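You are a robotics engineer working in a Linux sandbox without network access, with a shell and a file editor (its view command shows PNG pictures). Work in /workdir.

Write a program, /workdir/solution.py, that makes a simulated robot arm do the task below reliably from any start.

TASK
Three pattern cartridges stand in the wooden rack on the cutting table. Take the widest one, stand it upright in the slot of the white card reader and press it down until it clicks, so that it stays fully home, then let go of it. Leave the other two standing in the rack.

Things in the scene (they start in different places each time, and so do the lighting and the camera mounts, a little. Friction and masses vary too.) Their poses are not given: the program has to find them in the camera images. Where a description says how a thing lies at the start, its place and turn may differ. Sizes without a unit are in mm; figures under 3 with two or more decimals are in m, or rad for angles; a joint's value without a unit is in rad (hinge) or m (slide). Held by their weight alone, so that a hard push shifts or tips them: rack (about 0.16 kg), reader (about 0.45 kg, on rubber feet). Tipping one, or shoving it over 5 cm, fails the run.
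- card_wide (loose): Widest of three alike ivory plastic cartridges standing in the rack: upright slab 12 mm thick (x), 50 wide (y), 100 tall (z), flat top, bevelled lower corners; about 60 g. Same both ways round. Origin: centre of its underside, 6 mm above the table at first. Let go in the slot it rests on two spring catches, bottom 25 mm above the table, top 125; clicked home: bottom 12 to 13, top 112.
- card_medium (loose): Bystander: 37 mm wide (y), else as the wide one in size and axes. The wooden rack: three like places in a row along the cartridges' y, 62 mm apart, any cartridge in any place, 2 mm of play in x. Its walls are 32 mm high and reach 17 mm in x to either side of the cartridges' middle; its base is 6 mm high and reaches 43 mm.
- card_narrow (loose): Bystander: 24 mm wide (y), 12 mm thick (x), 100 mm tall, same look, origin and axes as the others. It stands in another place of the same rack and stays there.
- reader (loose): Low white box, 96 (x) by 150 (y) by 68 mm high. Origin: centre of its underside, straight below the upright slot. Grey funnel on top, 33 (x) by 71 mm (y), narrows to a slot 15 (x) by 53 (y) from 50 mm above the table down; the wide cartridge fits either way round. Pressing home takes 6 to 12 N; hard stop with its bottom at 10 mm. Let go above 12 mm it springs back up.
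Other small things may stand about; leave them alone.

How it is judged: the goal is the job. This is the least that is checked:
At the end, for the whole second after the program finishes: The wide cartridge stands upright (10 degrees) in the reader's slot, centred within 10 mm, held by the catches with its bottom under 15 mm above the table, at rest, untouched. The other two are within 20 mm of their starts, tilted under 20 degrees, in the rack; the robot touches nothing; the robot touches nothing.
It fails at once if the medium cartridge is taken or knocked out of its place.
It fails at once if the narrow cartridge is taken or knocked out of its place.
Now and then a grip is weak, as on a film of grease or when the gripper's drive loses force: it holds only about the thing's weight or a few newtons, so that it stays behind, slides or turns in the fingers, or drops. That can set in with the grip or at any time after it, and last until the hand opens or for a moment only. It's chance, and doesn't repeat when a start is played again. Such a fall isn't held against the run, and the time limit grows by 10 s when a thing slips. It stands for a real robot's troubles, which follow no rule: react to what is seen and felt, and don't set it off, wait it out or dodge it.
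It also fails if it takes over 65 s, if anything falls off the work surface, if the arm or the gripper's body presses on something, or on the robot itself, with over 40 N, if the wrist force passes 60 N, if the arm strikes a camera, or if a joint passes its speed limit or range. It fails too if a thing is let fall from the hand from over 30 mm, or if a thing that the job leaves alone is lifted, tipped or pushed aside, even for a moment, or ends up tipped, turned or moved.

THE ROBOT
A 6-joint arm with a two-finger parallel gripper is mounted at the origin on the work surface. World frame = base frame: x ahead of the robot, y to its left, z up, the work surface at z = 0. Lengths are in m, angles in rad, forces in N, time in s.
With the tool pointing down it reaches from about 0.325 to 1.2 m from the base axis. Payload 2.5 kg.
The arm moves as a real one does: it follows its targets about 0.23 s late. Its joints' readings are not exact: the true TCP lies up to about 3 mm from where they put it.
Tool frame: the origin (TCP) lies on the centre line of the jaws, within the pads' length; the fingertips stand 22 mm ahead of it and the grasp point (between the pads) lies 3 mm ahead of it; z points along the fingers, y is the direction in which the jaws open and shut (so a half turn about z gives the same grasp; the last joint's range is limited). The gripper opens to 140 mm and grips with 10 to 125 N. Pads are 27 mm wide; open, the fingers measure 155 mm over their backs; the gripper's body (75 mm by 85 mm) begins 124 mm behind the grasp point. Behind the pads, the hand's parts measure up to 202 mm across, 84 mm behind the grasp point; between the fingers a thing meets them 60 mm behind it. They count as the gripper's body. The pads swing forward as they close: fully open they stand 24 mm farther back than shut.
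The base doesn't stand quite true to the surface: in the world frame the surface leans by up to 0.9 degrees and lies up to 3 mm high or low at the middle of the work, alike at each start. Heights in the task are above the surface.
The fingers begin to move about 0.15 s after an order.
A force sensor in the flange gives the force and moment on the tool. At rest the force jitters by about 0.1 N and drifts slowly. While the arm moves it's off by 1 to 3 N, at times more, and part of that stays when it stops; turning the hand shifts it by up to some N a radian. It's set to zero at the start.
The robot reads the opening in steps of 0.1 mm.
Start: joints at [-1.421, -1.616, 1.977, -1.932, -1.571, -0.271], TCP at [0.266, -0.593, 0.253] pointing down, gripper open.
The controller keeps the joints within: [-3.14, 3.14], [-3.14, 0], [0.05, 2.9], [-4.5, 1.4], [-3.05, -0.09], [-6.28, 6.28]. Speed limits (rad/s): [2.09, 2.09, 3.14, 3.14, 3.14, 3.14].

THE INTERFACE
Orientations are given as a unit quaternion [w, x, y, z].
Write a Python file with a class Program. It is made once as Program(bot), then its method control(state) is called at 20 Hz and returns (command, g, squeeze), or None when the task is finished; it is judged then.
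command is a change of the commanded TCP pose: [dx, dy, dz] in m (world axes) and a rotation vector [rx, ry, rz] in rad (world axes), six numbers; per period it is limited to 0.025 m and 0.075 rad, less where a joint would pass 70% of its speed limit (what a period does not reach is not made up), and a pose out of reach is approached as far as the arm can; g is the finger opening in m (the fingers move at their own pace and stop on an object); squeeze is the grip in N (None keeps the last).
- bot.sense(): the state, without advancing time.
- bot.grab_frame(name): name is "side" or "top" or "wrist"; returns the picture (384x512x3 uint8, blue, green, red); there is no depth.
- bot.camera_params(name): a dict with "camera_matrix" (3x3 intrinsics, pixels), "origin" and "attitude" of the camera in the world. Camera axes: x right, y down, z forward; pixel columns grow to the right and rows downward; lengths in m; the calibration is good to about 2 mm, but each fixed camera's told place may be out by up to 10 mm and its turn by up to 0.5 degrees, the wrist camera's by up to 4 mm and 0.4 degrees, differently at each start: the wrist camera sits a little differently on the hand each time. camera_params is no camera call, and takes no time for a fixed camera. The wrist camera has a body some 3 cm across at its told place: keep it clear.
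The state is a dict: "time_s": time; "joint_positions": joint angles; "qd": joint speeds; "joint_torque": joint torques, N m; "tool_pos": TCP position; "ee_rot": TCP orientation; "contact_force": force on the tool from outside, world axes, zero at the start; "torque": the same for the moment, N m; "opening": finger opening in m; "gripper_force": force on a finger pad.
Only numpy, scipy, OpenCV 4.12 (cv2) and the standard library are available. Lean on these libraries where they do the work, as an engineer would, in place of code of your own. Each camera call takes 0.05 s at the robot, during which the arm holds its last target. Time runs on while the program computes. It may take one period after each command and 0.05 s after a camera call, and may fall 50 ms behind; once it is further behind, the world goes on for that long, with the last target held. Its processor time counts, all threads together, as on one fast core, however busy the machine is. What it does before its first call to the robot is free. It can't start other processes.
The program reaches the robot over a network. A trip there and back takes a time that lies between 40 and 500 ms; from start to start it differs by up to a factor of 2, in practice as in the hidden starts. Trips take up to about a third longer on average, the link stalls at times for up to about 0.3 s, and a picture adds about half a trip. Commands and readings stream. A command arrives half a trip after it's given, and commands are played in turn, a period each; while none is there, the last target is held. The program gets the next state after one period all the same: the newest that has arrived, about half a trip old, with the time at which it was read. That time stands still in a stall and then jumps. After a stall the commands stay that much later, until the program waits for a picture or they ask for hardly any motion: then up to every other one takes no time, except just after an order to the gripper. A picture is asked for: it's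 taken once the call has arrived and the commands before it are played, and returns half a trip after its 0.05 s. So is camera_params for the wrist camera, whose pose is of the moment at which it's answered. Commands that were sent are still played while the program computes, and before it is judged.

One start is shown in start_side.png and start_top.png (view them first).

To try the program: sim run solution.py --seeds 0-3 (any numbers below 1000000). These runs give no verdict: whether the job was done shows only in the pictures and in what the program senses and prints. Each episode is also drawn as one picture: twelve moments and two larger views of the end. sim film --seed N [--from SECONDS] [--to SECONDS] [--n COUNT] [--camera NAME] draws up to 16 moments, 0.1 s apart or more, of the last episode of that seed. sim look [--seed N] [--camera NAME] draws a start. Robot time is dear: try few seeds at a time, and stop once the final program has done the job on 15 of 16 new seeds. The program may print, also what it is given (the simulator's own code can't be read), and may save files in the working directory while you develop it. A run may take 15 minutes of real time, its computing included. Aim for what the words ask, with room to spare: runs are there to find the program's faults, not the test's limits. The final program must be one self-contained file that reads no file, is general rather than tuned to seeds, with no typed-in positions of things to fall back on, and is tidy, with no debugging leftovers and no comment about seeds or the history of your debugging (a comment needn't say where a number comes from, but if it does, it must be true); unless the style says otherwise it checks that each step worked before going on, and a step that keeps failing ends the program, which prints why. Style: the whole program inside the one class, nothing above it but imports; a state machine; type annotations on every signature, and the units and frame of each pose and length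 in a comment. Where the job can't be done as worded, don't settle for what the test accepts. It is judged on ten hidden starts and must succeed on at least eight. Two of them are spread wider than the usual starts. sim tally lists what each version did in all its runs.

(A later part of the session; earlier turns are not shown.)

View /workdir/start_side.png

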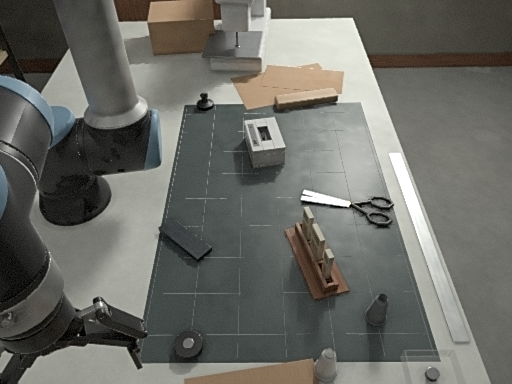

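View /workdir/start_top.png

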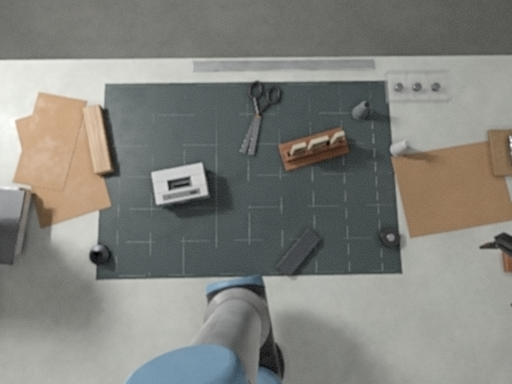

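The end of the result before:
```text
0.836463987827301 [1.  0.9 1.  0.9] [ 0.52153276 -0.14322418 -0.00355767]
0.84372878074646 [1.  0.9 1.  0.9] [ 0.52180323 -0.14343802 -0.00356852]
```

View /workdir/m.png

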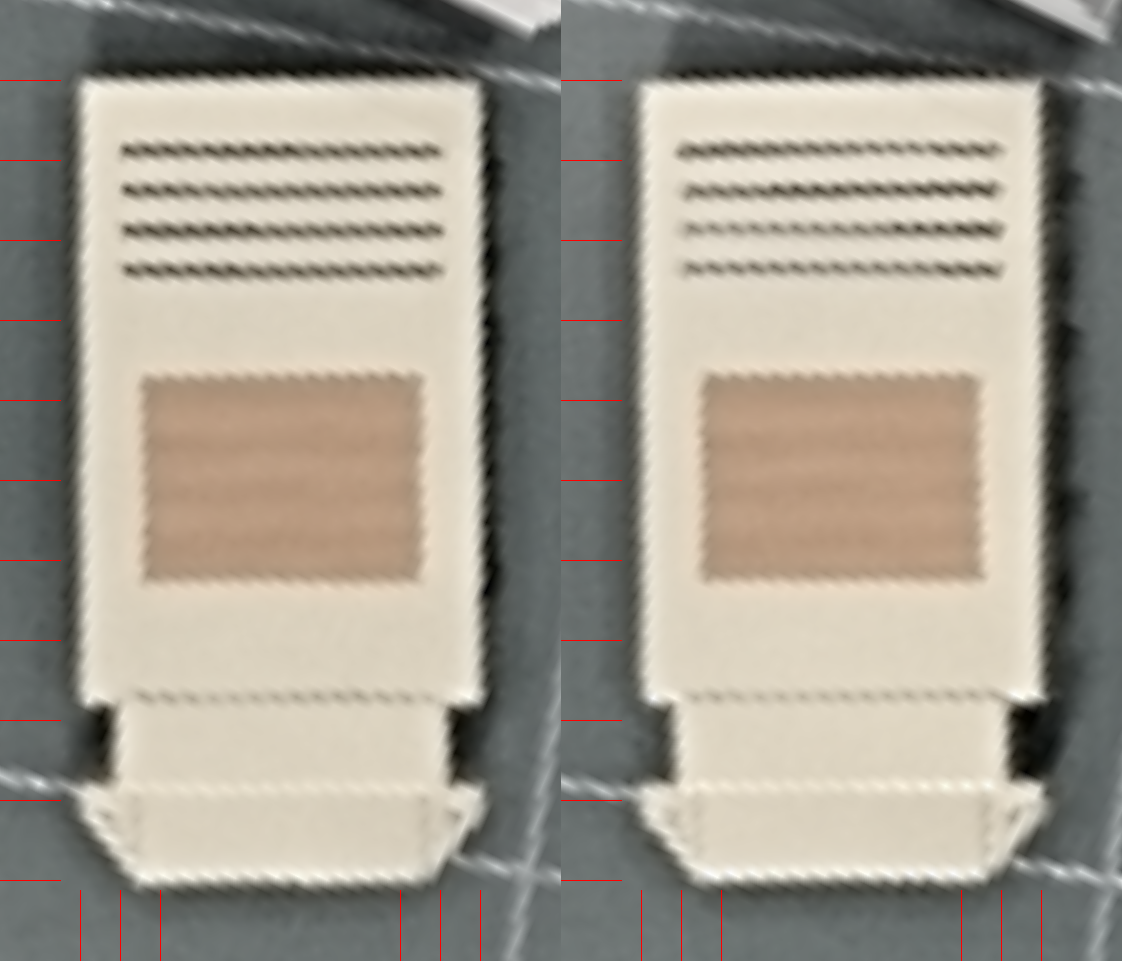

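```bash
cd /workdir; cat > solution.py <<'E'
import itertools
from typing import Any, Generator, NamedTuple, Optional, Sequence

import cv2
import numpy as np
from scipy.optimize import least_squares
from scipy.spatial.transform import Rotation, Slerp


class Program:
    """Moves the widest cartridge from the rack into the card reader and clicks it home.

    State machine (each state yields one TCP target per period and returns the next state):

        SURVEY > READER > RACK > GRASP > CARRY > INSERT > RELEASE > CHECK > DONE
        CHECK > PUSH > CHECK      the cartridge is in the slot but not home
        any > SEARCH > GRASP      the cartridge has left the fingers
        any > FAILED              a step keeps failing

    Units are m, rad, N and s; "px" is pixels. A pose is a 4x4 matrix, in the world frame unless
    its comment names another. The frames of cartridge, rack and reader have their origin in the
    middle of the underside, z up, y along the row or slot, x across it.
    """

    class View(NamedTuple):
        """A picture and where it was taken from."""

        image: np.ndarray   # blue, green, red
        matrix: np.ndarray  # intrinsics, px
        camera: np.ndarray  # camera pose, world frame, m

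    class Grasp(NamedTuple):
        """A way to hold the cartridge."""

        tool: np.ndarray  # TCP pose, cartridge frame, m
        span: float       # size of the cartridge between the pads, m

    Step = Generator[np.ndarray, None, str]     # a state: yields TCP targets (world frame, m)
    Motion = Generator[np.ndarray, None, bool]  # a motion: likewise, returns whether it worked

    PERIOD = 0.05  # s
    MAX_TRIES = 4  # entries into any one state

    # Cartridges, m, cartridge frame. The profile is half the wide one's face, as (y, z).
    THICK, WIDE, TALL = 0.012, 0.050, 0.100
    WIDTHS = (0.050, 0.037, 0.024)
    PROFILE = ((0.018, 0.0), (0.025, 0.0105), (0.025, 0.022), (0.025, 0.100))

    # Rack, m, rack frame.
    PLACES = (-0.062, 0.0, 0.062)  # y of the three places
    RACK_HALF = (0.043, 0.104)     # half size of the base (x, y)
    RACK_FLOOR = 0.006             # z of the cartridges' undersides
    RACK_WALL = (0.017, 0.032)     # reach (x) and height (z) of the walls

    # Reader, m, reader frame.
    READER_HALF = (0.048, 0.075)    # half size (x, y)
    FUNNEL_HALF = (0.0165, 0.0355)  # half size of the funnel's mouth (x, y)
    READER_TOP = 0.068              # z
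    # Heights (z) of the cartridge's underside on its way in.
    HOVER, LINED_UP, ENTERED, ON_CATCHES, HOME, HARD_STOP = 0.110, 0.085, 0.045, 0.025, 0.0125, 0.010

    # Hand, m, tool frame.
    TIP, TIP_OPEN = 0.022, -0.002  # z of the fingertips, shut and fully open
    PAD_HALF, PAD_THICK = 0.0135, 0.0075  # half width (x) and thickness (y) of a pad
    OPEN = 0.140                   # full opening
    JAW_PLAY = 0.024               # opening beyond the cartridge's size, to pass around it

    # Arm, m: height of the shoulder, sideways and forward offsets of the wrist, wrist to TCP.
    SHOULDER, WRIST_SIDE, WRIST_LINK, HAND_LENGTH = 0.181, 0.174, 0.120, 0.338

    WORK_MIDDLE = (0.6, 0.0, 0.0)  # centre of the area searched from above, world frame, m
    WORK_REACH = 0.48              # half size of that area, m
    SQUEEZE = 25.0                 # N; moderate, so that a jam slips the grip
    STOP_FORCE = 16.0              # N; more than the click takes, so it means the hard stop

    # ------------------------------------------------------------------ interface

    def __init__(self, bot: Any) -> None:
        self.bot = bot
        self.state: dict[str, Any] = bot.sense()
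        self.target = self._tool()  # commanded TCP pose, world frame, m
        self.opening = self.OPEN    # commanded opening, m
        self.trouble = ""           # the last thing that went wrong

        self.matrix = np.eye(3)     # wrist camera intrinsics, px
        self.mount = np.eye(4)      # wrist camera pose, tool frame, m
        self.balance = np.ones(3, np.float32)  # gains that make the reader's top neutral
        self.overview: Optional[Program.View] = None
        self.pad_pictures: list[np.ndarray] = []  # wrist pictures with the hand fully open
        self.ruled_out: list[np.ndarray] = []     # false finds in the overview, world frame, m

        self.reader = np.eye(4)     # pose, world frame, m
        self.rack = np.eye(4)       # pose, world frame, m
        self.card = np.eye(4)       # wide cartridge's pose when last seen or held, world frame, m
        self.held = np.eye(4)       # wide cartridge's pose while gripped, tool frame, m
        self.order: tuple[float, ...] = ()  # widths of the cartridges in the three places, m
        self.grasp = self.Grasp(np.eye(4), self.THICK)
        self.machine = self._run()

    def control(self, state: dict[str, Any]) -> Optional[tuple[np.ndarray, float, float]]:
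        """Advances the state machine by one period."""
        self.state = state
        goal = next(self.machine, None)
        if goal is None:
            return None
        shift = goal[:3, 3] - self.target[:3, 3]  # world axes, m
        turn = Rotation.from_matrix(goal[:3, :3] @ self.target[:3, :3].T).as_rotvec()  # world axes, rad
        self.target = goal
        return np.r_[shift, turn], self.opening, self.SQUEEZE

    def _run(self) -> Generator[np.ndarray, None, None]:
        states = {"SURVEY": self._survey, "READER": self._find_reader, "RACK": self._find_row,
                  "GRASP": self._take, "CARRY": self._carry, "INSERT": self._insert,
                  "RELEASE": self._release, "CHECK": self._check, "PUSH": self._push,
                  "SEARCH": self._search}
        tries = dict.fromkeys(states, 0)
        name = "SURVEY"
        while name in states and tries[name] < self.MAX_TRIES:
            tries[name] += 1
            name = yield from states[name]()
        if name == "DONE":
            print("Done: the wide cartridge is home in the reader.")
        else:
            print(f"Giving up ({name}): {self.trouble}.")
        yield from self._wait(0.3)

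    def _setback(self, why: str, then: str) -> str:
        """Reports what went wrong and passes on the state that deals with it."""
        self.trouble = why
        print(f"{self.state['time_s']:.1f} s: {why}; next: {then}")
        return then

    # ------------------------------------------------------------------ states

    def _survey(self) -> Step:
        """Finds reader and rack roughly in the top camera's picture."""
        if self.overview is None:
            told = self.bot.camera_params("wrist")
            self.matrix = told["camera_matrix"]
            self.mount = np.linalg.inv(self._tool()) @ self._from_quat(told["origin"], told["attitude"])
            self.pad_pictures.append(self._look().image)
            told = self.bot.camera_params("top")
            self.overview = self.View(self.bot.grab_frame("top"), told["camera_matrix"],
                                      self._from_quat(told["origin"], told["attitude"]))
        view = self.overview._replace(image=self.overview.image.copy())
        for place in self.ruled_out:
            cv2.circle(view.image, self._pixels(view, place).astype(int).tolist(), 25, (60, 60, 60), -1)
        middle, yaws = self._pose(self.WORK_MIDDLE), np.radians(np.arange(-90, 90, 6))
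        reader_score, self.reader = self._match_reader(view, middle, self.WORK_REACH, yaws, 0.004)
        rack_score, self.rack = self._match_rack(view, middle, self.WORK_REACH, yaws, 0.004)
        yield self.target
        if min(reader_score, rack_score) < 0.4:
            return self._setback("reader or rack is not to be seen from above", "FAILED")
        return "READER"

    def _find_reader(self) -> Step:
        """Calibrates the wrist camera on the fingertips and measures the reader from close by."""
        stand = self._above(self.reader, 0.16, 0.02)
        yield from self._move(self._raised(stand, 0.06), stand)
        self.pad_pictures.append(self._look().image)
        self._calibrate_mount()
        view = self.View(self.pad_pictures[-1], self.matrix, self._tool() @ self.mount)
        if not self._locate_reader(view):
            self.ruled_out.append(self.reader[:3, 3] + (0, 0, self.READER_TOP))
            return self._setback("the reader is not where the overview put it", "SURVEY")
        top = self._flatten(view, view.image, self._raised(self.reader, self.READER_TOP),
                            self.READER_HALF, 0.002).reshape(-1, 3).astype(np.float32)
        white = top[top.sum(1) >= np.median(top.sum(1))].mean(0)
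        self.balance = white.mean() / white
        return "RACK"

    def _find_row(self) -> Step:
        """Measures the three cartridges' tops and picks the widest."""
        yield from self._move(self._above(self.rack, 0.17, -0.02))
        if self._locate_row(self._look()):
            return "GRASP"
        if self.order:
            return self._setback("the wide cartridge is no longer in its place", "SEARCH")
        self.ruled_out.append(self.rack[:3, 3])
        return self._setback("no row of three cartridges where the overview put the rack", "SURVEY")

    def _take(self) -> Step:
        """Grips the cartridge, however it stands or lies."""
        grasp = self._plan_grasp()
        if grasp is None:
            return self._setback("the cartridge lies where the hand cannot take it", "FAILED")
        self.grasp, self.held = grasp, np.linalg.inv(grasp.tool)
        self.opening = grasp.span + self.JAW_PLAY
        grip = self.card @ grasp.tool
        ready = grip @ self._pose((0, 0, -0.06))
        over = self._raised(ready, max(0.0, 0.15 - ready[2, 3]))
        if not (yield from self._move(over, ready)):
            return self._setback("the arm did not get to the cartridge", "SEARCH")
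        rest = self.state["contact_force"]
        yield from self._move(grip, speed=0.12)
        if np.linalg.norm(self.state["contact_force"] - rest) > 10.0:
            yield from self._move(ready, over)
            return self._setback("the fingers met something on the way in", "SEARCH")
        for _ in range(2):
            yield from self._set_fingers(0.0)
            if self._holding() and self.state["gripper_force"] > 0.6 * self.SQUEEZE:
                return "CARRY"
            yield from self._set_fingers(grasp.span + self.JAW_PLAY)
        yield from self._move(ready, over)
        return self._setback("no firm grip on the cartridge", "SEARCH")

    def _carry(self) -> Step:
        """Takes the cartridge, upright, to above the slot."""
        self.reader = self._slot_facing(self.target, self.held, self.grasp.span)[0]
        hover = self._tool_for(self.HOVER)
        lifted = self._raised(self.target, hover[2, 3] - self.target[2, 3])
        if self._in_rack():
            # Leave the row sideways, so that a slip cannot land on the other two.
            side = np.copysign(0.07, (np.linalg.inv(self.rack) @ self.reader)[0, 3])  # x, rack frame, m
            way = [lifted, self._pose(side * self.rack[:3, 0]) @ lifted, hover]
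        else:
            way = [self._raised(lifted, 0.035), self._raised(hover, 0.035), hover]
        for pose in self._route(way, 0.3):
            if not self._holding():
                return self._lost()
            yield pose
        yield from self._move(hover)
        return "INSERT"

    def _insert(self) -> Step:
        """Lines the cartridge up by sight, lowers it and, if the hand is upright, presses it home."""
        view = self._look()
        if not self._holding():
            return self._lost()
        self._locate_in_hand(view)
        self._refine_reader(view)
        rest = self.state["contact_force"][2]
        for pose in self._route([self._tool_for(self.LINED_UP), self._tool_for(self.ENTERED)], 0.08):
            if self.state["contact_force"][2] - rest > self.STOP_FORCE:
                yield from self._move(self._tool_for(self.HOVER))
                return self._setback("the cartridge jammed in the funnel", "INSERT")
            yield pose
        yield from self._settle()
        if self.state["contact_force"][2] - rest > self.STOP_FORCE:
            yield from self._move(self._tool_for(self.HOVER))
            return self._setback("the cartridge jammed at the slot's mouth", "INSERT")
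        if self.target[2, 2] > -0.97:
            yield from self._move(self._tool_for(self.ON_CATCHES), speed=0.02)
        else:
            yield from self._press(self._tool_for(self.HARD_STOP)[2, 3], rest)
        return "RELEASE"

    def _release(self) -> Step:
        """Lets go and backs off along the fingers."""
        self.card = self._raised(self.reader, self.HOME)
        yield from self._set_fingers(self.grasp.span + self.JAW_PLAY)
        clear = self.target @ self._pose((0, 0, -0.06))
        yield from self._route([clear, self._raised(clear, max(0.0, 0.16 - clear[2, 3]))], 0.2)
        return "CHECK"

    def _check(self) -> Step:
        """Looks how high the cartridge stands in the slot."""
        self.opening = self.OPEN
        yield from self._move(self._above(self.reader, 0.17, 0.02))
        yield from self._set_fingers(self.OPEN)
        view = self._look()
        self._locate_reader(view)
        height = self._height_in_slot(view)
        if height is None:
            return self._setback("the cartridge is not in the slot", "SEARCH")
        if height < (self.HOME + self.ON_CATCHES) / 2 - 0.002:
            return "DONE"
        return self._setback("the cartridge has not clicked home yet", "PUSH")

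    def _push(self) -> Step:
        """Presses on the cartridge's top with the shut fingertips."""
        reach = self.TALL + self.TIP  # TCP above the cartridge's underside at contact, m
        yield from self._set_fingers(0.0)
        yield from self._move(self._above(self.card, reach + 0.006), speed=0.1)
        yield from self._press(self.reader[2, 3] + self.HARD_STOP + reach, self.state["contact_force"][2])
        yield from self._route([self._raised(self.target, 0.03)], 0.15)
        return "CHECK"

    def _search(self) -> Step:
        """Finds the cartridge again: in its place, in the slot, or fallen."""
        self.opening = self.OPEN
        if self.target[2, 3] < 0.15:
            yield from self._move(self._raised(self.target, 0.15 - self.target[2, 3]))
        between = self._pose((self.rack[:3, 3] + self.reader[:3, 3]) / 2)
        for place in (self.card[:3, 3], between[:3, 3], self.reader[:3, 3], self.rack[:3, 3]):
            spot = self._pose((*place[:2], between[2, 3]), (0, 0, self._yaw(self.rack)))
            yield from self._move(self._above(spot, 0.23, -0.02))
            yield from self._set_fingers(self.OPEN)
            first = self._look()
            if self._locate_row(first):
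                return "GRASP"
            if self._height_in_slot(first) is not None:
                return "CHECK"
            for outline in self._ivory_outlines(first)[:2]:
                # The second picture is taken from beside the find, to see it in depth.
                seen = self._on_plane(first, outline, between[2, 3] + 0.03)  # world frame, m
                across = np.linalg.svd(seen - seen.mean(0))[2][1]
                across *= np.sign(across @ (seen.mean(0) - first.camera[:3, 3])) or 1.0
                spot[:2, 3] = (seen.mean(0) + 0.09 * across)[:2]
                yield from self._move(self._above(spot, 0.21, -0.04))
                if self._locate_fallen(first, outline, self._look()):
                    return "GRASP"
        return self._setback("the wide cartridge is nowhere to be seen", "FAILED")

    def _holding(self) -> bool:
        return abs(self.state["opening"] - self.grasp.span) < 0.005

    def _lost(self) -> str:
        self.card = self._tool() @ self.held
        return self._setback("the cartridge slipped from the fingers", "SEARCH")

    def _in_rack(self) -> bool:
        x, y = (np.linalg.inv(self.rack) @ self.card)[:2, 3]  # rack frame, m
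        return abs(x) < self.RACK_WALL[0] and abs(y) < self.RACK_HALF[1]

    # ------------------------------------------------------------------ poses

    @staticmethod
    def _pose(shift: Sequence[float] = (0, 0, 0), turn: Sequence[float] = (0, 0, 0)) -> np.ndarray:
        """Pose from a shift (m) and a rotation vector (rad), both in the parent frame."""
        pose = np.eye(4)
        pose[:3, :3] = cv2.Rodrigues(np.array(turn, float))[0]
        pose[:3, 3] = shift
        return pose

    def _from_quat(self, place: np.ndarray, quat: np.ndarray) -> np.ndarray:
        """Pose from a position (m) and a quaternion [w, x, y, z], world frame."""
        return self._pose(place, Rotation.from_quat(np.roll(quat, -1)).as_rotvec())

    @staticmethod
    def _apply(pose: np.ndarray, points: np.ndarray) -> np.ndarray:
        """Takes points (m) from a pose's own frame into its parent frame."""
        return points @ pose[:3, :3].T + pose[:3, 3]

    @staticmethod
    def _yaw(pose: np.ndarray) -> float:
        """Turn of an upright pose about world z, rad."""
        return float(np.arctan2(-pose[0, 1], pose[1, 1]))

    def _raised(self, pose: np.ndarray, height: float) -> np.ndarray:
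        """The pose moved along world z by height (m)."""
        return self._pose((0, 0, height)) @ pose

    def _tool(self) -> np.ndarray:
        """Measured TCP pose, world frame, m."""
        return self._from_quat(self.state["tool_pos"], self.state["ee_rot"])

    def _above(self, thing: np.ndarray, height: float, ahead: float = 0.0) -> np.ndarray:
        """TCP pose pointing down with the jaws along a thing's x, whichever way round is nearer.

        height: above the thing's origin (world z, m); ahead: offset along tool x, m.
        """
        ways = [self._pose(thing[:3, 3], (0, 0, self._yaw(thing) + quarter))
                @ self._pose((ahead, 0, height), (np.pi, 0, 0)) for quarter in (-np.pi / 2, np.pi / 2)]
        return min(ways, key=lambda way: self._angle(self.target, way))

    @staticmethod
    def _angle(one: np.ndarray, other: np.ndarray) -> float:
        """Rotation between two poses, rad."""
        return float(np.arccos(np.clip((np.sum(one[:3, :3] * other[:3, :3]) - 1) / 2, -1, 1)))

    def _tool_for(self, height: float) -> np.ndarray:
        """TCP pose that holds the cartridge on the slot's axis, underside at height (reader frame, m)."""
        return self.reader @ self._pose((0, 0, height)) @ np.linalg.inv(self.held)

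    # ------------------------------------------------------------------ motion

    def _route(self, poses: Sequence[np.ndarray], speed: float) -> list[np.ndarray]:
        """TCP targets, one per period, through poses at speed (m/s), with rounded corners."""
        ramp, turn_rate = 7, 1.0  # periods to reach speed; rad/s
        stops = np.array([self.target, *poses])
        turns = Rotation.from_matrix(stops[:, :3, :3])
        seconds = np.maximum(np.linalg.norm(np.diff(stops[:, :3, 3], axis=0), axis=1) / speed,
                             (turns[1:] * turns[:-1].inv()).magnitude() / turn_rate)
        knots = np.r_[0, np.cumsum(seconds / self.PERIOD + 1e-3)]
        if knots[-1] < 0.01:
            return [stops[-1]]
        ticks = np.arange(2 - ramp, np.ceil(knots[-1]) + ramp)
        track = np.array([np.convolve(np.interp(ticks, knots, row), np.ones(ramp) / ramp, "valid")
                          for row in (*stops[:, :3, 3].T, knots)]).T
        attitudes = Slerp(knots, turns)(np.clip(track[:, 3], 0, knots[-1])).as_rotvec()
        return [self._pose(place, turn) for place, turn in zip(track[:, :3], attitudes)]

    def _settle(self) -> Motion:
        """Waits for the arm to come to rest on its target."""
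        for _ in range(30):
            tool = self._tool()
            if (np.linalg.norm(tool[:3, 3] - self.target[:3, 3]) < 0.001
                    and self._angle(tool, self.target) < 0.005 and np.abs(self.state["qd"]).max() < 0.03):
                return True
            yield self.target
        return False

    def _move(self, *poses: np.ndarray, speed: float = 0.35) -> Motion:
        """Moves through TCP poses at speed (m/s) and makes up what the controller's limits cut off."""
        rest = self.state["contact_force"]
        yield from self._route(poses, speed)
        if (yield from self._settle()):
            return True
        if np.linalg.norm(self.state["contact_force"] - rest) > 8.0:
            return False
        self.target = self._tool()
        yield from self._route(poses[-1:], speed / 2)
        return (yield from self._settle())

    def _wait(self, seconds: float) -> Generator[np.ndarray, None, None]:
        for _ in range(round(seconds / self.PERIOD)):
            yield self.target

    def _set_fingers(self, opening: float) -> Motion:
        """Orders an opening (m) and waits until the fingers are there or have closed on something."""
        self.opening, closing, gripping = opening, opening < self.state["opening"], 0
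        for _ in range(40):
            gripping += closing and self.state["gripper_force"] > 2.0
            if abs(self.state["opening"] - opening) < 0.0005 or gripping > 3:
                return True
            yield self.target
        return False

    def _press(self, stop: float, rest: float) -> Motion:
        """Presses down until the hard stop is felt, then takes the load off.

        stop: expected TCP height there (world z, m); rest: vertical force before contact, N.
        The arm is stiff and answers late, so near the stop the target may run only a little
        ahead of the measured position.
        """
        floor, touched = stop - 0.005, False  # lowest target, world z, m
        for _ in range(round(10.0 / self.PERIOD)):
            force, height = self.state["contact_force"][2] - rest, self.state["tool_pos"][2]
            if force > self.STOP_FORCE or height < floor + 0.0005:
                break
            if force > 4.0 and not touched:
                # The catches show where the stop is, should the cartridge have slid in the fingers.
                touched, stop = True, max(stop, height - (self.ON_CATCHES - self.HARD_STOP) + 0.002)
            if self.target[2, 3] > stop + 0.003:
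                speed = 0.011  # m/s
            else:
                speed = 0.005 if height - self.target[2, 3] < 0.0012 else 0.0008
            yield self._raised(self.target, -min(speed * self.PERIOD, self.target[2, 3] - floor))
        yield self._raised(self.target, height + 0.001 - self.target[2, 3])
        yield from self._wait(0.2)
        return force > self.STOP_FORCE

    # ------------------------------------------------------------------ grasp planning

    def _grasps(self) -> list[Grasp]:
        """Grasps near the cartridge's top: across its thickness or its width, square or slanted."""
        ways = [(self.THICK, slant, z) for slant in (0, 30, -30, 45, -45, 60, -60) for z in (0.065, 0.078)]
        ways += [(self.WIDE, slant, z) for slant in (45, -45, 60, -60, 70, -70) for z in (0.070, 0.084)]
        grasps = []
        for (span, slant, z), half_turn in itertools.product(ways, (0.0, np.pi)):
            yaw = np.pi / 2 if span == self.THICK else 0.0
            tips = (self._pose((0, 0, z), (0, 0, yaw)) @ self._pose(turn=(0, np.radians(slant), 0))
                    @ self._pose(turn=(np.pi, 0, 0)) @ self._pose(turn=(0, 0, half_turn)))  # cartridge frame, m
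            if span == self.WIDE:
                # The pads' leading corners stop just short of the face the cartridge lies on.
                inset = 0.0025 + self.PAD_HALF * abs(tips[2, 2])  # x, cartridge frame, m
                tips[0, 3] = np.sign(tips[0, 2]) * (self.THICK / 2 - inset)
            grasps.append(self.Grasp(tips @ self._pose((0, 0, -self._tip(span))), span))
        return grasps

    def _plan_grasp(self) -> Optional[Grasp]:
        """The most upright grasp that has room both where the cartridge is and at the reader."""
        def effort(grasp: Program.Grasp) -> float:
            grip = self.card @ grasp.tool
            slants = np.arccos(np.clip([-grip[2, 2], -grasp.tool[2, 2]], -1, 1))  # here and at the reader, rad
            return float(slants @ slants + 0.1 * self._angle(self.target, grip) + 10 * grasp.tool[2, 3])

        best, best_room = None, 0.0
        for grasp in sorted(self._grasps(), key=effort):
            grip = self.card @ grasp.tool
            if grip[2, 2] > -0.6 or not self._reachable(grip):
                continue
            room = min(self._room(grip @ self._pose((0, 0, -back)), grasp.span) for back in (0.0, 0.03, 0.06))
            if room > best_room:
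                room = min(room, self._slot_facing(grip, np.linalg.inv(grasp.tool), grasp.span)[1])
            if room > 0.005:
                return grasp
            if room > best_room:
                best, best_room = grasp, room
        return best

    def _slot_facing(self, tool: np.ndarray, held: np.ndarray, span: float) -> tuple[np.ndarray, float]:
        """The reader's pose, turned whichever way round suits a grip, and the hand's room there (m).

        tool: TCP pose at the grip; held: cartridge pose, tool frame; span: opening, m.
        """
        options = []
        for half_turn in (0.0, np.pi):
            reader = self.reader @ self._pose(turn=(0, 0, half_turn))
            seated = reader @ self._pose((0, 0, self.ON_CATCHES)) @ np.linalg.inv(held)
            room = self._room(seated, span) if self._reachable(seated) else -1.0
            options.append((min(room, 0.005), -self._angle(tool, seated), reader, room))
        return max(options, key=lambda option: option[:2])[2:]

    def _tip(self, opening: float) -> float:
        """z of the fingertips (tool frame, m) at an opening (m): the pads swing back as they part."""
        return self.TIP + (self.TIP_OPEN - self.TIP) * (opening / self.OPEN) ** 2

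    def _reachable(self, tool: np.ndarray) -> bool:
        """Whether the arm takes a TCP pose without folding up, stretching out or locking its wrist."""
        wrist = tool[:3, 3] - self.HAND_LENGTH * tool[:3, 2]  # world frame, m
        radius = np.hypot(*wrist[:2])
        if radius < 0.3:
            return False
        base = np.arctan2(wrist[1], wrist[0]) - np.arcsin(self.WRIST_SIDE / radius)  # rad
        sideways = np.array([-np.sin(base), np.cos(base), 0.0])
        link = np.cross(tool[:3, 2], sideways)
        if np.linalg.norm(link) < 0.4:
            return False
        forearm_end = wrist - self.WRIST_SIDE * sideways - self.WRIST_LINK * link / np.linalg.norm(link)
        return 0.2 < np.linalg.norm(forearm_end - (0, 0, self.SHOULDER)) < 1.14

    def _room(self, tool: np.ndarray, span: float) -> float:
        """Least gap (m) between the hand at a TCP pose, opened around span (m), and the known things."""
        def block(x: float, y: tuple[float, float], z: tuple[float, float], step: float) -> np.ndarray:
            axes = [np.linspace(low, high, int((high - low) / step) + 2) for low, high in ((-x, x), y, z)]
            half = np.stack(np.meshgrid(*axes), -1).reshape(-1, 3)
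            return np.r_[half, half * (1, -1, 1)]

        jaw, tip = (span + self.JAW_PLAY) / 2, self._tip(span)
        # Points in the hand's parts, tool frame, m.
        pads = block(self.PAD_HALF, (span / 2, jaw + self.PAD_THICK), (-0.035, tip), 0.012)
        links = block(0.02, (0.0, jaw + 0.045), (-0.12, -0.035), 0.02)
        body = np.r_[block(0.045, (0.0, 0.045), (-0.36, -0.12), 0.03),
                     block(0.02, (0.0, 0.02), (-0.02, 0.02), 0.02) + self.mount[:3, 3]]
        pads, links, body = (self._apply(tool, part) for part in (pads, links, body))
        table = (self.rack[2, 3] + self.reader[2, 3]) / 2  # world z, m
        # Pads may skim the table; the bulky parts keep above any small things on it.
        gaps = [pads[:, 2].min() - table + 0.006, links[:, 2].min() - table - 0.02,
                body[:, 2].min() - table - 0.06]
        # Boxes as (pose of the underside's middle, half size x, half size y, height), m.
        boxes = [(self.reader, *self.READER_HALF, self.READER_TOP), (self.rack, *self.RACK_HALF, self.RACK_FLOOR),
                 (self.rack, self.RACK_WALL[0], self.RACK_HALF[1], self.RACK_WALL[1])]
        boxes += [(pose, self.THICK / 2, width / 2, self.TALL) for pose, width in self._bystanders()]
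        for pose, half_x, half_y, height in boxes:
            inverse = np.linalg.inv(pose)
            for part, allowance in ((pads, 0.0), (np.r_[links, body], 0.008)):
                beyond = np.abs(self._apply(inverse, part) - (0, 0, height / 2)) - (half_x, half_y, height / 2)
                gaps.append(beyond.max(1).min() - allowance)
        return float(min(gaps))

    def _bystanders(self) -> list[tuple[np.ndarray, float]]:
        """Pose (world frame) and width of the two other cartridges, m."""
        return [(self.rack @ self._pose((0, y, self.RACK_FLOOR)), width)
                for y, width in zip(self.PLACES, self.order) if width != self.WIDE]

    # ------------------------------------------------------------------ picture tools

    def _look(self) -> View:
        """A wrist picture; the arm has to be at rest."""
        image = self.bot.grab_frame("wrist")
        self.state = self.bot.sense()
        return self.View(image, self.matrix, self._tool() @ self.mount)

    @staticmethod
    def _gray(image: np.ndarray) -> np.ndarray:
        return cv2.cvtColor(image, cv2.COLOR_BGR2GRAY).astype(np.float32)

    @staticmethod
    def _pixels(view: View, points: np.ndarray) -> np.ndarray:
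        """Where points (world frame, m) appear in a view, px."""
        rays = (points - view.camera[:3, 3]) @ (view.camera[:3, :3] @ view.matrix.T)
        return rays[..., :2] / rays[..., 2:]

    @staticmethod
    def _on_plane(view: View, pixels: np.ndarray, height: float) -> np.ndarray:
        """The points (world frame, m) seen at pixels (px) on the level plane at height (world z, m)."""
        rays = np.c_[pixels, np.ones(len(pixels))] @ (view.camera[:3, :3] @ np.linalg.inv(view.matrix)).T
        return view.camera[:3, 3] + rays * (height - view.camera[2, 3]) / rays[:, 2:]

    @staticmethod
    def _sample(picture: np.ndarray, pixels: np.ndarray) -> np.ndarray:
        """A picture's values at a two-dimensional array of positions (px)."""
        return cv2.remap(picture, pixels.astype(np.float32), None, cv2.INTER_CUBIC, borderMode=cv2.BORDER_REPLICATE)

    @staticmethod
    def _flatten(view: View, picture: np.ndarray, plane: np.ndarray, half: Sequence[float],
                 step: float) -> np.ndarray:
        """A picture redrawn on the x-y plane of a pose, out to +-half (m), at step (m) per cell."""
        grid = np.array([[step, 0, -half[0]], [0, step, -half[1]], [0, 0, 0], [0, 0, 1]])
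        warp = view.matrix @ (np.linalg.inv(view.camera) @ plane)[:3] @ grid
        return cv2.warpPerspective(picture, warp, [2 * round(h / step) + 1 for h in half],
                                   flags=cv2.INTER_LINEAR | cv2.WARP_INVERSE_MAP, borderMode=cv2.BORDER_REPLICATE)

    def _match(self, view: View, picture: np.ndarray, patches: Sequence[Sequence[float]], height: float,
               around: np.ndarray, reach: float, yaws: Sequence[float], step: float) -> tuple[float, np.ndarray]:
        """Score and pose of the best match of a level pattern, within reach (m) and yaws (rad) of a pose.

        patches: rectangles (y, half size x, half size y, brightness) at z = height in the thing's
        frame, m; step: resolution, m.
        """
        cells = np.round(np.max([(hx, abs(y) + hy) for y, hx, hy, _ in patches], 0) / step).astype(int) + 6
        x, y = np.meshgrid(*(np.arange(-n, n + 1) * step for n in cells))
        template = np.zeros(x.shape, np.float32)
        for middle, hx, hy, value in patches:
            cover = np.clip((hx - abs(x)) / step + 0.5, 0, 1) * np.clip((hy - abs(y - middle)) / step + 0.5, 0, 1)
            template += cover * (value - template)
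        spare = round(reach / step)
        best = (-1.0, around)
        for yaw in yaws:
            frame = around @ self._pose(turn=(0, 0, yaw))
            flat = self._flatten(view, picture, frame @ self._pose((0, 0, height)), (cells + spare) * step, step)
            _, score, _, at = cv2.minMaxLoc(cv2.matchTemplate(flat, template, cv2.TM_CCOEFF_NORMED))
            if score > best[0]:
                best = (score, frame @ self._pose(((at[0] - spare) * step, (at[1] - spare) * step, 0)))
        return best

    @staticmethod
    def _rectangle(half_x: float, half_y: float, z: float, y: float = 0.0) -> np.ndarray:
        """Edges of a level rectangle, anticlockwise, the +y end first (thing's frame, m)."""
        corners = np.array([[half_x, half_y, 0], [-half_x, half_y, 0], [-half_x, -half_y, 0], [half_x, -half_y, 0]])
        return np.stack([corners, np.roll(corners, -1, 0)], 1) + (0, y, z)

    def _fit(self, sights: Sequence[tuple[View, np.ndarray]], guess: np.ndarray, freedom: Sequence[float],
             reaches: Sequence[int], polarity: Any = 0) -> tuple[np.ndarray, np.ndarray]:
        """Refines a pose until the thing's edges lie on edges in the pictures.

        sights: views, each with the edges it shows (thing's frame, m); freedom: expected error of
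        the guess along (m) and about (rad) its axes; reaches: search distance of each round, px;
        polarity: per edge, -1 if brighter inside, 1 if darker inside, 0 if either.
        Returns the pose and, per edge, the share of it that was found.
        """
        count, scale = 10, np.array(freedom)
        along = np.linspace(0.12, 0.88, count)[:, None]

        def posed(x: np.ndarray) -> np.ndarray:
            return guess @ self._pose(x[:3] * scale[:3], x[3:] * scale[3:])

        def misses(x: np.ndarray) -> np.ndarray:
            pose = posed(x)
            return np.concatenate([((self._pixels(view, self._apply(pose, points)) - spots) * normals).sum(1)
                                   for view, points, spots, normals in found])

        x = np.zeros(6)
        for reach in reaches:
            found, strengths = [], []
            for view, edges in sights:
                points = (edges[:, :1] * (1 - along) + edges[:, 1:] * along).reshape(-1, 3)
                spots = self._pixels(view, self._apply(posed(x), points))
                tangents = np.repeat(np.diff(self._pixels(view, self._apply(posed(x), edges)), axis=1)[:, 0], count, 0)
                tangents /= np.linalg.norm(tangents, axis=1, keepdims=True) + 1e-9
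                normals = tangents[:, ::-1] * (-1, 1)
                offsets = np.arange(-reach - 1, reach + 1.01, 0.25)  # px
                probes, gray = spots[:, None] + offsets[:, None] * normals[:, None], self._gray(view.image)
                profile = np.mean([self._sample(gray, probes + k * tangents[:, None]) for k in (-1, 0, 1)], 0)
                sign = np.repeat(np.broadcast_to(polarity, len(edges)), count)[:, None]
                slope = profile[:, 8:] - profile[:, :-8]
                slope = np.where(sign == 0, np.abs(slope), slope * sign)
                near_peak = np.abs(np.arange(slope.shape[1]) - slope.argmax(1)[:, None]) <= 4
                crest = np.clip(slope - 0.7 * slope.max(1, keepdims=True), 0, None) * near_peak + 1e-9
                offset = crest @ offsets[4:-4] / crest.sum(1)
                found.append((view, points, spots + offset[:, None] * normals, normals))
                strengths.append(np.clip(slope.max(1) / 25, 0, 1))
            weight = np.concatenate(strengths)
            x = least_squares(lambda x: np.r_[weight * np.arcsinh(2 * misses(x)), x], x, method="lm", max_nfev=60).x
        return posed(x), ((np.abs(misses(x)) < 1.0) & (weight > 0.4)).reshape(-1, count).mean(1)

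    # ------------------------------------------------------------------ finding things

    def _calibrate_mount(self) -> None:
        """Corrects the wrist camera's place on the hand from where it sees the open fingertips."""
        x, y, z = self.PAD_HALF, self.OPEN / 2, self.TIP_OPEN  # inner front corner of a pad, tool frame, m
        edges = np.array([[(x, side * y, z), end] for side in (1, -1)
                          for end in ((x, side * (y + self.PAD_THICK), z), (-x, side * y, z))])
        sights = [(self.View(image, self.matrix, self.mount), edges) for image in self.pad_pictures]
        pads, found = self._fit(sights, np.eye(4), (0.003, 0.003, 0.003, 0, 0, 0.004), (8, 4, 2))
        if found.mean() > 0.5:
            self.mount = np.linalg.inv(pads) @ self.mount

    def _match_reader(self, view: View, around: np.ndarray, reach: float, yaws: Sequence[float],
                      step: float) -> tuple[float, np.ndarray]:
        """Matches the white top with its dark funnel; arguments as for _match."""
        patches = ((0, *self.READER_HALF, 1.0), (0, *self.FUNNEL_HALF, 0.2))
        return self._match(view, view.image.min(2).astype(np.float32), patches, self.READER_TOP,
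                           around, reach, yaws, step)

    def _match_rack(self, view: View, around: np.ndarray, reach: float, yaws: Sequence[float],
                    step: float) -> tuple[float, np.ndarray]:
        """Matches the reddish base; arguments as for _match."""
        blue, green, red = cv2.split(view.image.astype(np.float32))
        return self._match(view, (red - green) / (blue + green + red + 30), ((0, *self.RACK_HALF, 1.0),),
                           self.RACK_FLOOR, around, reach, yaws, step)

    def _fit_reader(self, view: View, guess: np.ndarray, freedom: Sequence[float]) -> tuple[np.ndarray, np.ndarray]:
        """Fits the rims of the top and of the funnel; arguments and result as for _fit."""
        edges = np.r_[self._rectangle(*self.READER_HALF, self.READER_TOP),
                      self._rectangle(*self.FUNNEL_HALF, self.READER_TOP)]
        return self._fit([(view, edges)], guess, freedom, (6, 3, 2), [-1] * 4 + [1] * 4)

    def _locate_reader(self, view: View) -> bool:
        """Measures the reader in a clear view."""
        _, guess = self._match_reader(view, self.reader, 0.036, np.radians(np.arange(-10, 11, 2)), 0.002)
        pose, found = self._fit_reader(view, guess, (0.01, 0.01, 0.01, 0, 0, 0.05))
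        if found.mean() > 0.6:
            self.reader = pose
        return found.mean() > 0.6

    def _refine_reader(self, view: View) -> None:
        """Corrects the reader's pose in a view that the hand and the cartridge partly block."""
        pose, found = self._fit_reader(view, self.reader, (0.002, 0.002, 0.0003, 0, 0, 0.005))
        if found.mean() > 0.4:
            self.reader = pose

    def _locate_row(self, view: View) -> bool:
        """Measures the row of cartridges; true if all three stand in it."""
        score, rack = self._match_rack(view, self.rack, 0.036, np.radians(np.arange(-8, 9, 2)), 0.003)
        if score < 0.5:
            return False
        gray, top, fits = self._gray(view.image), self.RACK_FLOOR + self.TALL, []
        for order in [self.order] if self.order else itertools.permutations(self.WIDTHS):
            patches = [(y, self.THICK / 2, width / 2, 1.0) for y, width in zip(self.PLACES, order)]
            score, guess = self._match(view, gray, patches, top, rack, 0.008, np.radians([-1.5, 0, 1.5]), 0.001)
            edges = np.concatenate([self._rectangle(hx, hy, top, y) for y, hx, hy, _ in patches])
            pose, found = self._fit([(view, edges)], guess, (0.005, 0.005, 0.008, 0, 0, 0.03), (5, 3, 2), -1)
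            fits.append((score + found[::2].mean(), order, pose, found))
        _, order, pose, found = max(fits, key=lambda fit: fit[0])
        if found[::2].mean() < 0.75:
            return False
        card = pose @ self._pose((0, self.PLACES[order.index(self.WIDE)], self.RACK_FLOOR))
        card, found = self._fit_top(view, card, (0.002, 0.002, 0, 0, 0, 0.03))
        if found.mean() < 0.7:
            return False
        self.rack, self.order, self.card = pose, order, card
        return True

    def _fit_top(self, view: View, guess: np.ndarray, freedom: Sequence[float]) -> tuple[np.ndarray, np.ndarray]:
        """Fits the wide cartridge's top face; arguments and result as for _fit."""
        return self._fit([(view, self._rectangle(self.THICK / 2, self.WIDE / 2, self.TALL))],
                         guess, freedom, (3, 2), -1)

    def _height_in_slot(self, view: View) -> Optional[float]:
        """Height of the cartridge's underside (reader frame, m), or None if it isn't in the slot."""
        fits = [self._fit_top(view, self._raised(self.reader, height), (0.002, 0.001, 0.003, 0, 0, 0.02))
                for height in (self.HOME, self.ON_CATCHES)]
        card, found = max(fits, key=lambda fit: fit[1].mean())
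        middle = self._pixels(view, self._apply(card, np.array([[(0, y, self.TALL) for y in (-0.01, 0, 0.01)]])))
        if found.mean() < 0.7 or self._sample(self._ivory(view.image), middle).mean() < 0.5:
            return None
        self.card = card
        return float(card[2, 3] - self.reader[2, 3])

    def _card_corners(self) -> np.ndarray:
        """The wide cartridge's two face outlines, anticlockwise seen from +x (cartridge frame, m)."""
        outline = [*self.PROFILE, *((-y, z) for y, z in reversed(self.PROFILE))]
        return np.array([[(x, y, z) for y, z in outline] for x in (self.THICK / 2, -self.THICK / 2)])

    def _card_edges(self, view: View, card: np.ndarray) -> np.ndarray:
        """The edges (cartridge frame, m) that a view shows of the cartridge at a pose."""
        eye = (np.linalg.inv(card) @ view.camera)[:3, 3]  # cartridge frame, m
        faces = self._card_corners()
        outward = np.cross(np.roll(faces[0], -1, 0) - faces[0], (1, 0, 0))
        rim_seen = ((eye - faces[0]) * outward).sum(1) > 0
        edges = [faces[:, i] for i in range(len(rim_seen)) if rim_seen[i] or rim_seen[i - 1]]
        for face in faces:
            face_seen = eye[0] / face[0, 0] > 1
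            edges += [(start, end) for start, end, seen in zip(face, np.roll(face, -1, 0), rim_seen)
                      if (seen or face_seen) and np.linalg.norm(end - start) > 0.012]
        return np.array(edges)

    def _locate_in_hand(self, view: View) -> None:
        """Measures how far the cartridge has slid and turned between the pads."""
        view = view._replace(camera=self.mount)  # everything here is in the tool frame, m
        edges = self._apply(self.held, self._card_edges(view, self.held))
        edges = edges[np.abs(edges[:, 1, 1] - edges[:, 0, 1]) > 0.8 * self.grasp.span]  # those from pad to pad
        along = np.linspace(0.25, 0.75, 5)[:, None]
        points = (edges[:, :1] * (1 - along) + edges[:, 1:] * along).reshape(-1, 3)
        pivot = (0, 0, self._tip(self.grasp.span) - 0.012)
        turns = np.radians(np.sinh(np.arange(-3, 3.01, 0.1)) * (2 if self.grasp.span == self.THICK else 5))
        slides = np.arange(-0.002, 0.033, 0.0005)
        shifts = -slides[:, None] * self.held[:3, 2]
        swings = [self._pose(pivot, (0, turn, 0)) @ self._pose(np.negative(pivot)) for turn in turns]
        spots = self._pixels(view, np.array([self._apply(swing, points + shifts[:, None]) for swing in swings]))
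        rows = np.abs(cv2.Sobel(self._gray(view.image), cv2.CV_32F, 0, 1)) / 4
        strength = self._sample(np.sqrt(np.minimum(rows / 40, 1)), spots.reshape(-1, len(points), 2))
        score = strength.reshape(len(turns), len(slides), len(edges), -1).min(3).sum(2)
        # A slip has to show clearly to be believed.
        score -= np.minimum(np.hypot(turns[:, None] / 0.1, slides / 0.01), 0.6)
        turn, slide = np.unravel_index(score.argmax(), score.shape)
        self.held = swings[turn] @ self._pose(shifts[slide]) @ self.held

    def _ivory(self, image: np.ndarray) -> np.ndarray:
        """Mask of the cartridges' colour: yellowish, but less red than wood."""
        blue, green, red = cv2.split(cv2.GaussianBlur(image * self.balance, (0, 0), 0.7))
        yellow = (green + red) / 2 - blue
        return ((yellow > 0.035 * (green + 40)) & (green > 50)
                & (red - green > -0.2 * yellow) & (red - green < 0.55 * yellow)).astype(np.float32)

    def _ivory_outlines(self, view: View) -> list[np.ndarray]:
        """Convex outlines (px) of ivory things other than the two bystanders, largest first."""
        mask = self._ivory(view.image).astype(np.uint8)
        for pose, width in self._bystanders():
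            box = np.array(list(itertools.product((-0.009, 0.009), (-width / 2 - 0.003, width / 2 + 0.003),
                                                  (0, self.TALL + 0.003))))  # cartridge frame, m
            cv2.fillConvexPoly(mask, cv2.convexHull(self._pixels(view, self._apply(pose, box)).astype(np.int32)), 0)
        mask = cv2.morphologyEx(mask, cv2.MORPH_OPEN, np.ones((3, 3)))
        mask = cv2.morphologyEx(mask, cv2.MORPH_CLOSE, np.ones((5, 5)))
        hulls = [cv2.convexHull(c) for c in cv2.findContours(mask, cv2.RETR_EXTERNAL, cv2.CHAIN_APPROX_SIMPLE)[0]]
        hulls = [hull for hull in hulls if 350 < cv2.contourArea(hull) < 12000]
        return [hull[:, 0].astype(float) for hull in sorted(hulls, key=cv2.contourArea, reverse=True)]

    def _locate_fallen(self, first: View, outline: np.ndarray, second: View) -> bool:
        """Measures the cartridge in any attitude from its outline (px) in one view, and a second view."""
        def middle(hull: np.ndarray) -> np.ndarray:
            return (hull.min(0) + hull.max(0))[None] / 2

        # Pair the outline with the one in the second view whose line of sight it meets.
        ray = np.concatenate([self._on_plane(first, middle(outline), z) for z in np.arange(0, 0.13, 0.005)])
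        others = self._ivory_outlines(second)
        gaps = np.array([np.linalg.norm(self._pixels(second, ray) - middle(other), axis=1) for other in others])  # px
        if not others or gaps.min() > 20:
            return False
        which, depth = np.unravel_index(gaps.argmin(), gaps.shape)
        angles = np.linspace(0, 2 * np.pi, 24, endpoint=False)
        directions = np.array([np.cos(angles), np.sin(angles)])
        extents = [(first, (outline @ directions).max(0)), (second, (others[which] @ directions).max(0))]  # px
        centred = self._pose((0, 0, -self.TALL / 2))
        corners = self._apply(centred, self._card_corners().reshape(-1, 3))

        def misses(x: np.ndarray, start: np.ndarray) -> np.ndarray:
            points = self._apply(start @ self._pose(x[:3] * 0.01, x[3:] * 0.2), corners)
            return np.arcsinh(np.concatenate([(self._pixels(view, points) @ directions).max(0) - extent
                                              for view, extent in extents]))

        seen = self._on_plane(first, outline, ray[depth, 2])
        long_way = np.linalg.svd(seen - seen.mean(0))[2][0]
        heading = np.arctan2(long_way[1], long_way[0])  # world frame, rad
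        flat, on_side = self._pose(turn=(0, np.pi / 2, 0)), self._pose(turn=(0, 0, np.pi / 2))
        attitudes = [flat, flat @ on_side, on_side, self._pose(turn=(0, np.pi / 4, 0)), self._pose(turn=(0, 0.3, 0))]
        fits = []
        for attitude, half_turn in itertools.product(attitudes, (0.0, np.pi)):
            start = self._pose(ray[depth], (0, 0, heading + half_turn)) @ attitude
            fit = least_squares(misses, np.zeros(6), args=(start,), method="lm", max_nfev=100)
            fits.append((fit.cost, start @ self._pose(fit.x[:3] * 0.01, fit.x[3:] * 0.2)))
        # The outline hardly tells top from bottom; the edges of bevels and notches do.
        results = []
        for (_, pose), half_turn in itertools.product(sorted(fits, key=lambda fit: fit[0])[:2], (0.0, np.pi)):
            pose = pose @ self._pose(turn=(half_turn, 0, 0))
            sights = [(view, self._apply(centred, self._card_edges(view, pose @ centred))) for view in (first, second)]
            pose, found = self._fit(sights, pose, (0.002, 0.002, 0.002, 0.05, 0.05, 0.05), (3, 2, 2))
            results.append((found.mean() - 0.2 * np.abs(misses(np.zeros(6), pose)).mean(), pose))
        quality, pose = max(results, key=lambda result: result[0])
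        if quality < 0.25:
            return False
        self.card = pose @ centred
        return True
E
cat > off.py <<'E'
import pickle,cv2,numpy as np,glob,time,sys
from solution import Program
np.set_printoptions(precision=2,suppress=True,linewidth=160)
def mk():
    class B:
        def sense(s): return dict(tool_pos=np.array([.5,0,.2]),ee_rot=np.array([0,.7071,-.7071,0]))
    return Program(B())
def draw(p,v,T,z=4,half=90):
    c=p._pixels(v,p._apply(T,np.array([0,0,.05]))).astype(int);o=np.clip(c-half,0,[512-2*half,384-2*half])
    im=cv2.resize(v.image[o[1]:o[1]+2*half,o[0]:o[0]+2*half],None,fx=z,fy=z,interpolation=cv2.INTER_CUBIC)
    for a,b in (p._pixels(v,p._apply(T,p._card_edges(v,T)))-o+.5)*z-.5: cv2.line(im,tuple(np.round(a).astype(int)),tuple(np.round(b).astype(int)),(0,0,255),1)
    return im
def setup(V,rd,rk):
    p=mk();p.matrix=V[0][1];p.mount=np.linalg.inv(V[2][3])@V[2][2];p.reader=rd;p.rack=rk
    v=p.View(V[1][0],V[1][1],V[1][3]@p.mount);assert p._locate_reader(v)
    top=p._flatten(v,v.image,p._raised(p.reader,.068),p.READER_HALF,.002).reshape(-1,3).astype(np.float32)
    w=top[top.sum(1)>=np.median(top.sum(1))].mean(0);p.balance=w.mean()/w
    assert p._locate_row(p.View(*V[2][:3]));return p
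if __name__=='__main__':
  o=[]
  for f in sorted(glob.glob('d/e2*')):
    V,rd,rk,cd=pickle.load(open(f,'rb'));p=setup(V,rd,rk)
    t=time.time();g=p._plan_grasp();print('plan',time.time()-t,g.tool[:3,3]*1e3)
    a,b=[p.View(*v[:3]) for v in V[-2:]]
    t=time.time();print(f,p._locate_row(a),p._height_in_slot(a),len(p._ivory_outlines(a)),p._locate_fallen(a,p._ivory_outlines(a)[0],b),time.time()-t);print(p.card[:3]*[1,1,1,1e3],rd[2,3],rk[2,3])
    t=time.time();g=p._plan_grasp();print('plan',time.time()-t,g and (g.span,g.tool[:3,2:]*[1,1e3],(p.card@g.tool)[:3,2]))
    o.append(np.vstack([draw(p,v,p.card,3,80) for v in(a,b)]))
  cv2.imwrite('m.png',np.hstack(o))
  for f in sorted(glob.glob('d/e1*')):
    V,_,rd,cd=pickle.load(open(f,'rb'));p=mk();p.reader=rd
    rk=cd.copy();
    if '625' in f: rk=cd@p._pose((0,.062,-.006))
    p=setup(V,rd,rk);p.grasp=p._plan_grasp();h0=np.linalg.inv(V[5][3])@p.card
    for i in (6,7):
      for dz,a in((0,0),(.01,0),(.025,0),(.01,.05),(.01,-.1)):
        p.held=p._pose((0,0,.01),(0,a,0))@p._pose((0,0,-.01))@h0@p._pose((0,0,dz));t=time.time();p._locate_in_hand(p.View(*V[i][:3]))
        print(i,dz,a,(np.linalg.inv(h0)@p.held)[:3,3]*1e3,np.degrees(p._angle(h0,p.held)),round(time.time()-t,3))
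    r=p.reader.copy();p._refine_reader(p.View(*V[7][:3]));print('refine',(np.linalg.inv(r)@p.reader)[:3,3]*1e3)
    print(p._height_in_slot(p.View(*V[9][:3])),p._height_in_slot(p.View(*V[8][:3])))
E
python3 off.py
```

View /workdir/m.png

```text
plan 0.03165602684020996 [-0.    0.   86.82]
d/e2_516.pkl False None 1 True 0.817680835723877
[[ -0.06   0.98  -0.18 530.31]
 [  0.09  -0.17  -0.98 -94.01]
 [ -0.99  -0.07  -0.08   6.88]] -0.0035699695083466565 -0.0032325316853372065
plan 0.08182811737060547 None
plan 0.025921344757080078 [-0.    0.   86.82]
d/e2_530.pkl False None 1 True 1.0157034397125244
[[  0.92   0.38   0.02 494.75]
 [ -0.38   0.92  -0.    31.19]
 [ -0.02  -0.01   1.    -3.08]] -0.0017452207096201528 -0.0009298672986076052
plan 0.031055450439453125 (0.012, array([[ 0.  , -0.  ],
       [-0.  ,  0.  ],
       [-1.  , 99.82]]), array([-0.02,  0.  , -1.  ]))
plan 0.01958632469177246 [-0.    0.   86.82]
d/e2_532.pkl False None 1 True 0.6960272789001465
[[  1.    -0.02   0.01 589.77]
 [ -0.01   0.01   1.   150.95]
 [ -0.02  -1.     0.01  21.82]] -0.0028103397434741466 -0.004524456750462553
plan 0.04219460487365723 None
plan 0.026127099990844727 [-0.    0.   86.82]
d/e2_589.pkl False None 1 True 1.1589291095733643
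[[ -0.96  -0.11   0.24 583.6 ]
 [ -0.26   0.43  -0.86  54.62]
 [ -0.01  -0.9   -0.44  33.3 ]] -0.002361608659783966 -0.0014594444118924618
plan 0.013203859329223633 None
6 0 0 [ 0.  0. -2.] 3.1945284701301985e-06 0.015
6 0.01 0 [  0.   -21.58 -13.5 ] 13.389464456787866 0.015
6 0.025 0 [ 0.  0. -2.] 3.1945284701301985e-06 0.016
6 0.01 0.05 [-0.    0.22 -2.  ] 0.15413373520365525 0.016
6 0.01 -0.1 [  0.   -20.34 -15.32] 12.38954419807892 0.015
7 0 0 [-0.    0.28 -2.  ] 0.20033350006920356 0.016
7 0.01 0 [-0.    0.28 -2.5 ] 0.20033350006920356 0.015
7 0.025 0 [-0.    0.28 -2.5 ] 0.20033350006920356 0.015
7 0.01 0.05 [-0.    0.22 -2.5 ] 0.15413373520365525 0.015
7 0.01 -0.1 [-0.    0.59 -2.  ] 0.4383140836465307 0.015
refine [ 0.06 -0.13 -0.17]
0.01438950490846139 None
6 0 0 [-0.   -1.12 -1.  ] 0.8215046516105206 0.026
6 0.01 0 [-0.   -1.12 -1.  ] 0.8215046516105206 0.023
6 0.025 0 [-0.   -1.12 -1.  ] 0.8215046516105206 0.025
6 0.01 0.05 [-0.   -1.49 -1.49] 1.0885770112830435 0.025
6 0.01 -0.1 [-0.   -1.12 -0.99] 0.8067478717540186 0.02
7 0 0 [-0.   -0.55 -1.  ] 0.4026720050938505 0.016
7 0.01 0 [-0.   -0.55 -1.  ] 0.4026720050938505 0.016
7 0.025 0 [-0.   -0.55 -1.  ] 0.4026720050938505 0.016
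7 0.01 0.05 [ 0.    0.22 -3.  ] 0.15413373519892604 0.016
7 0.01 -0.1 [-0.   -0.23 -1.  ] 0.1547706249130049 0.016
refine [ 0.06 -0.23 -0.14]
None None
```

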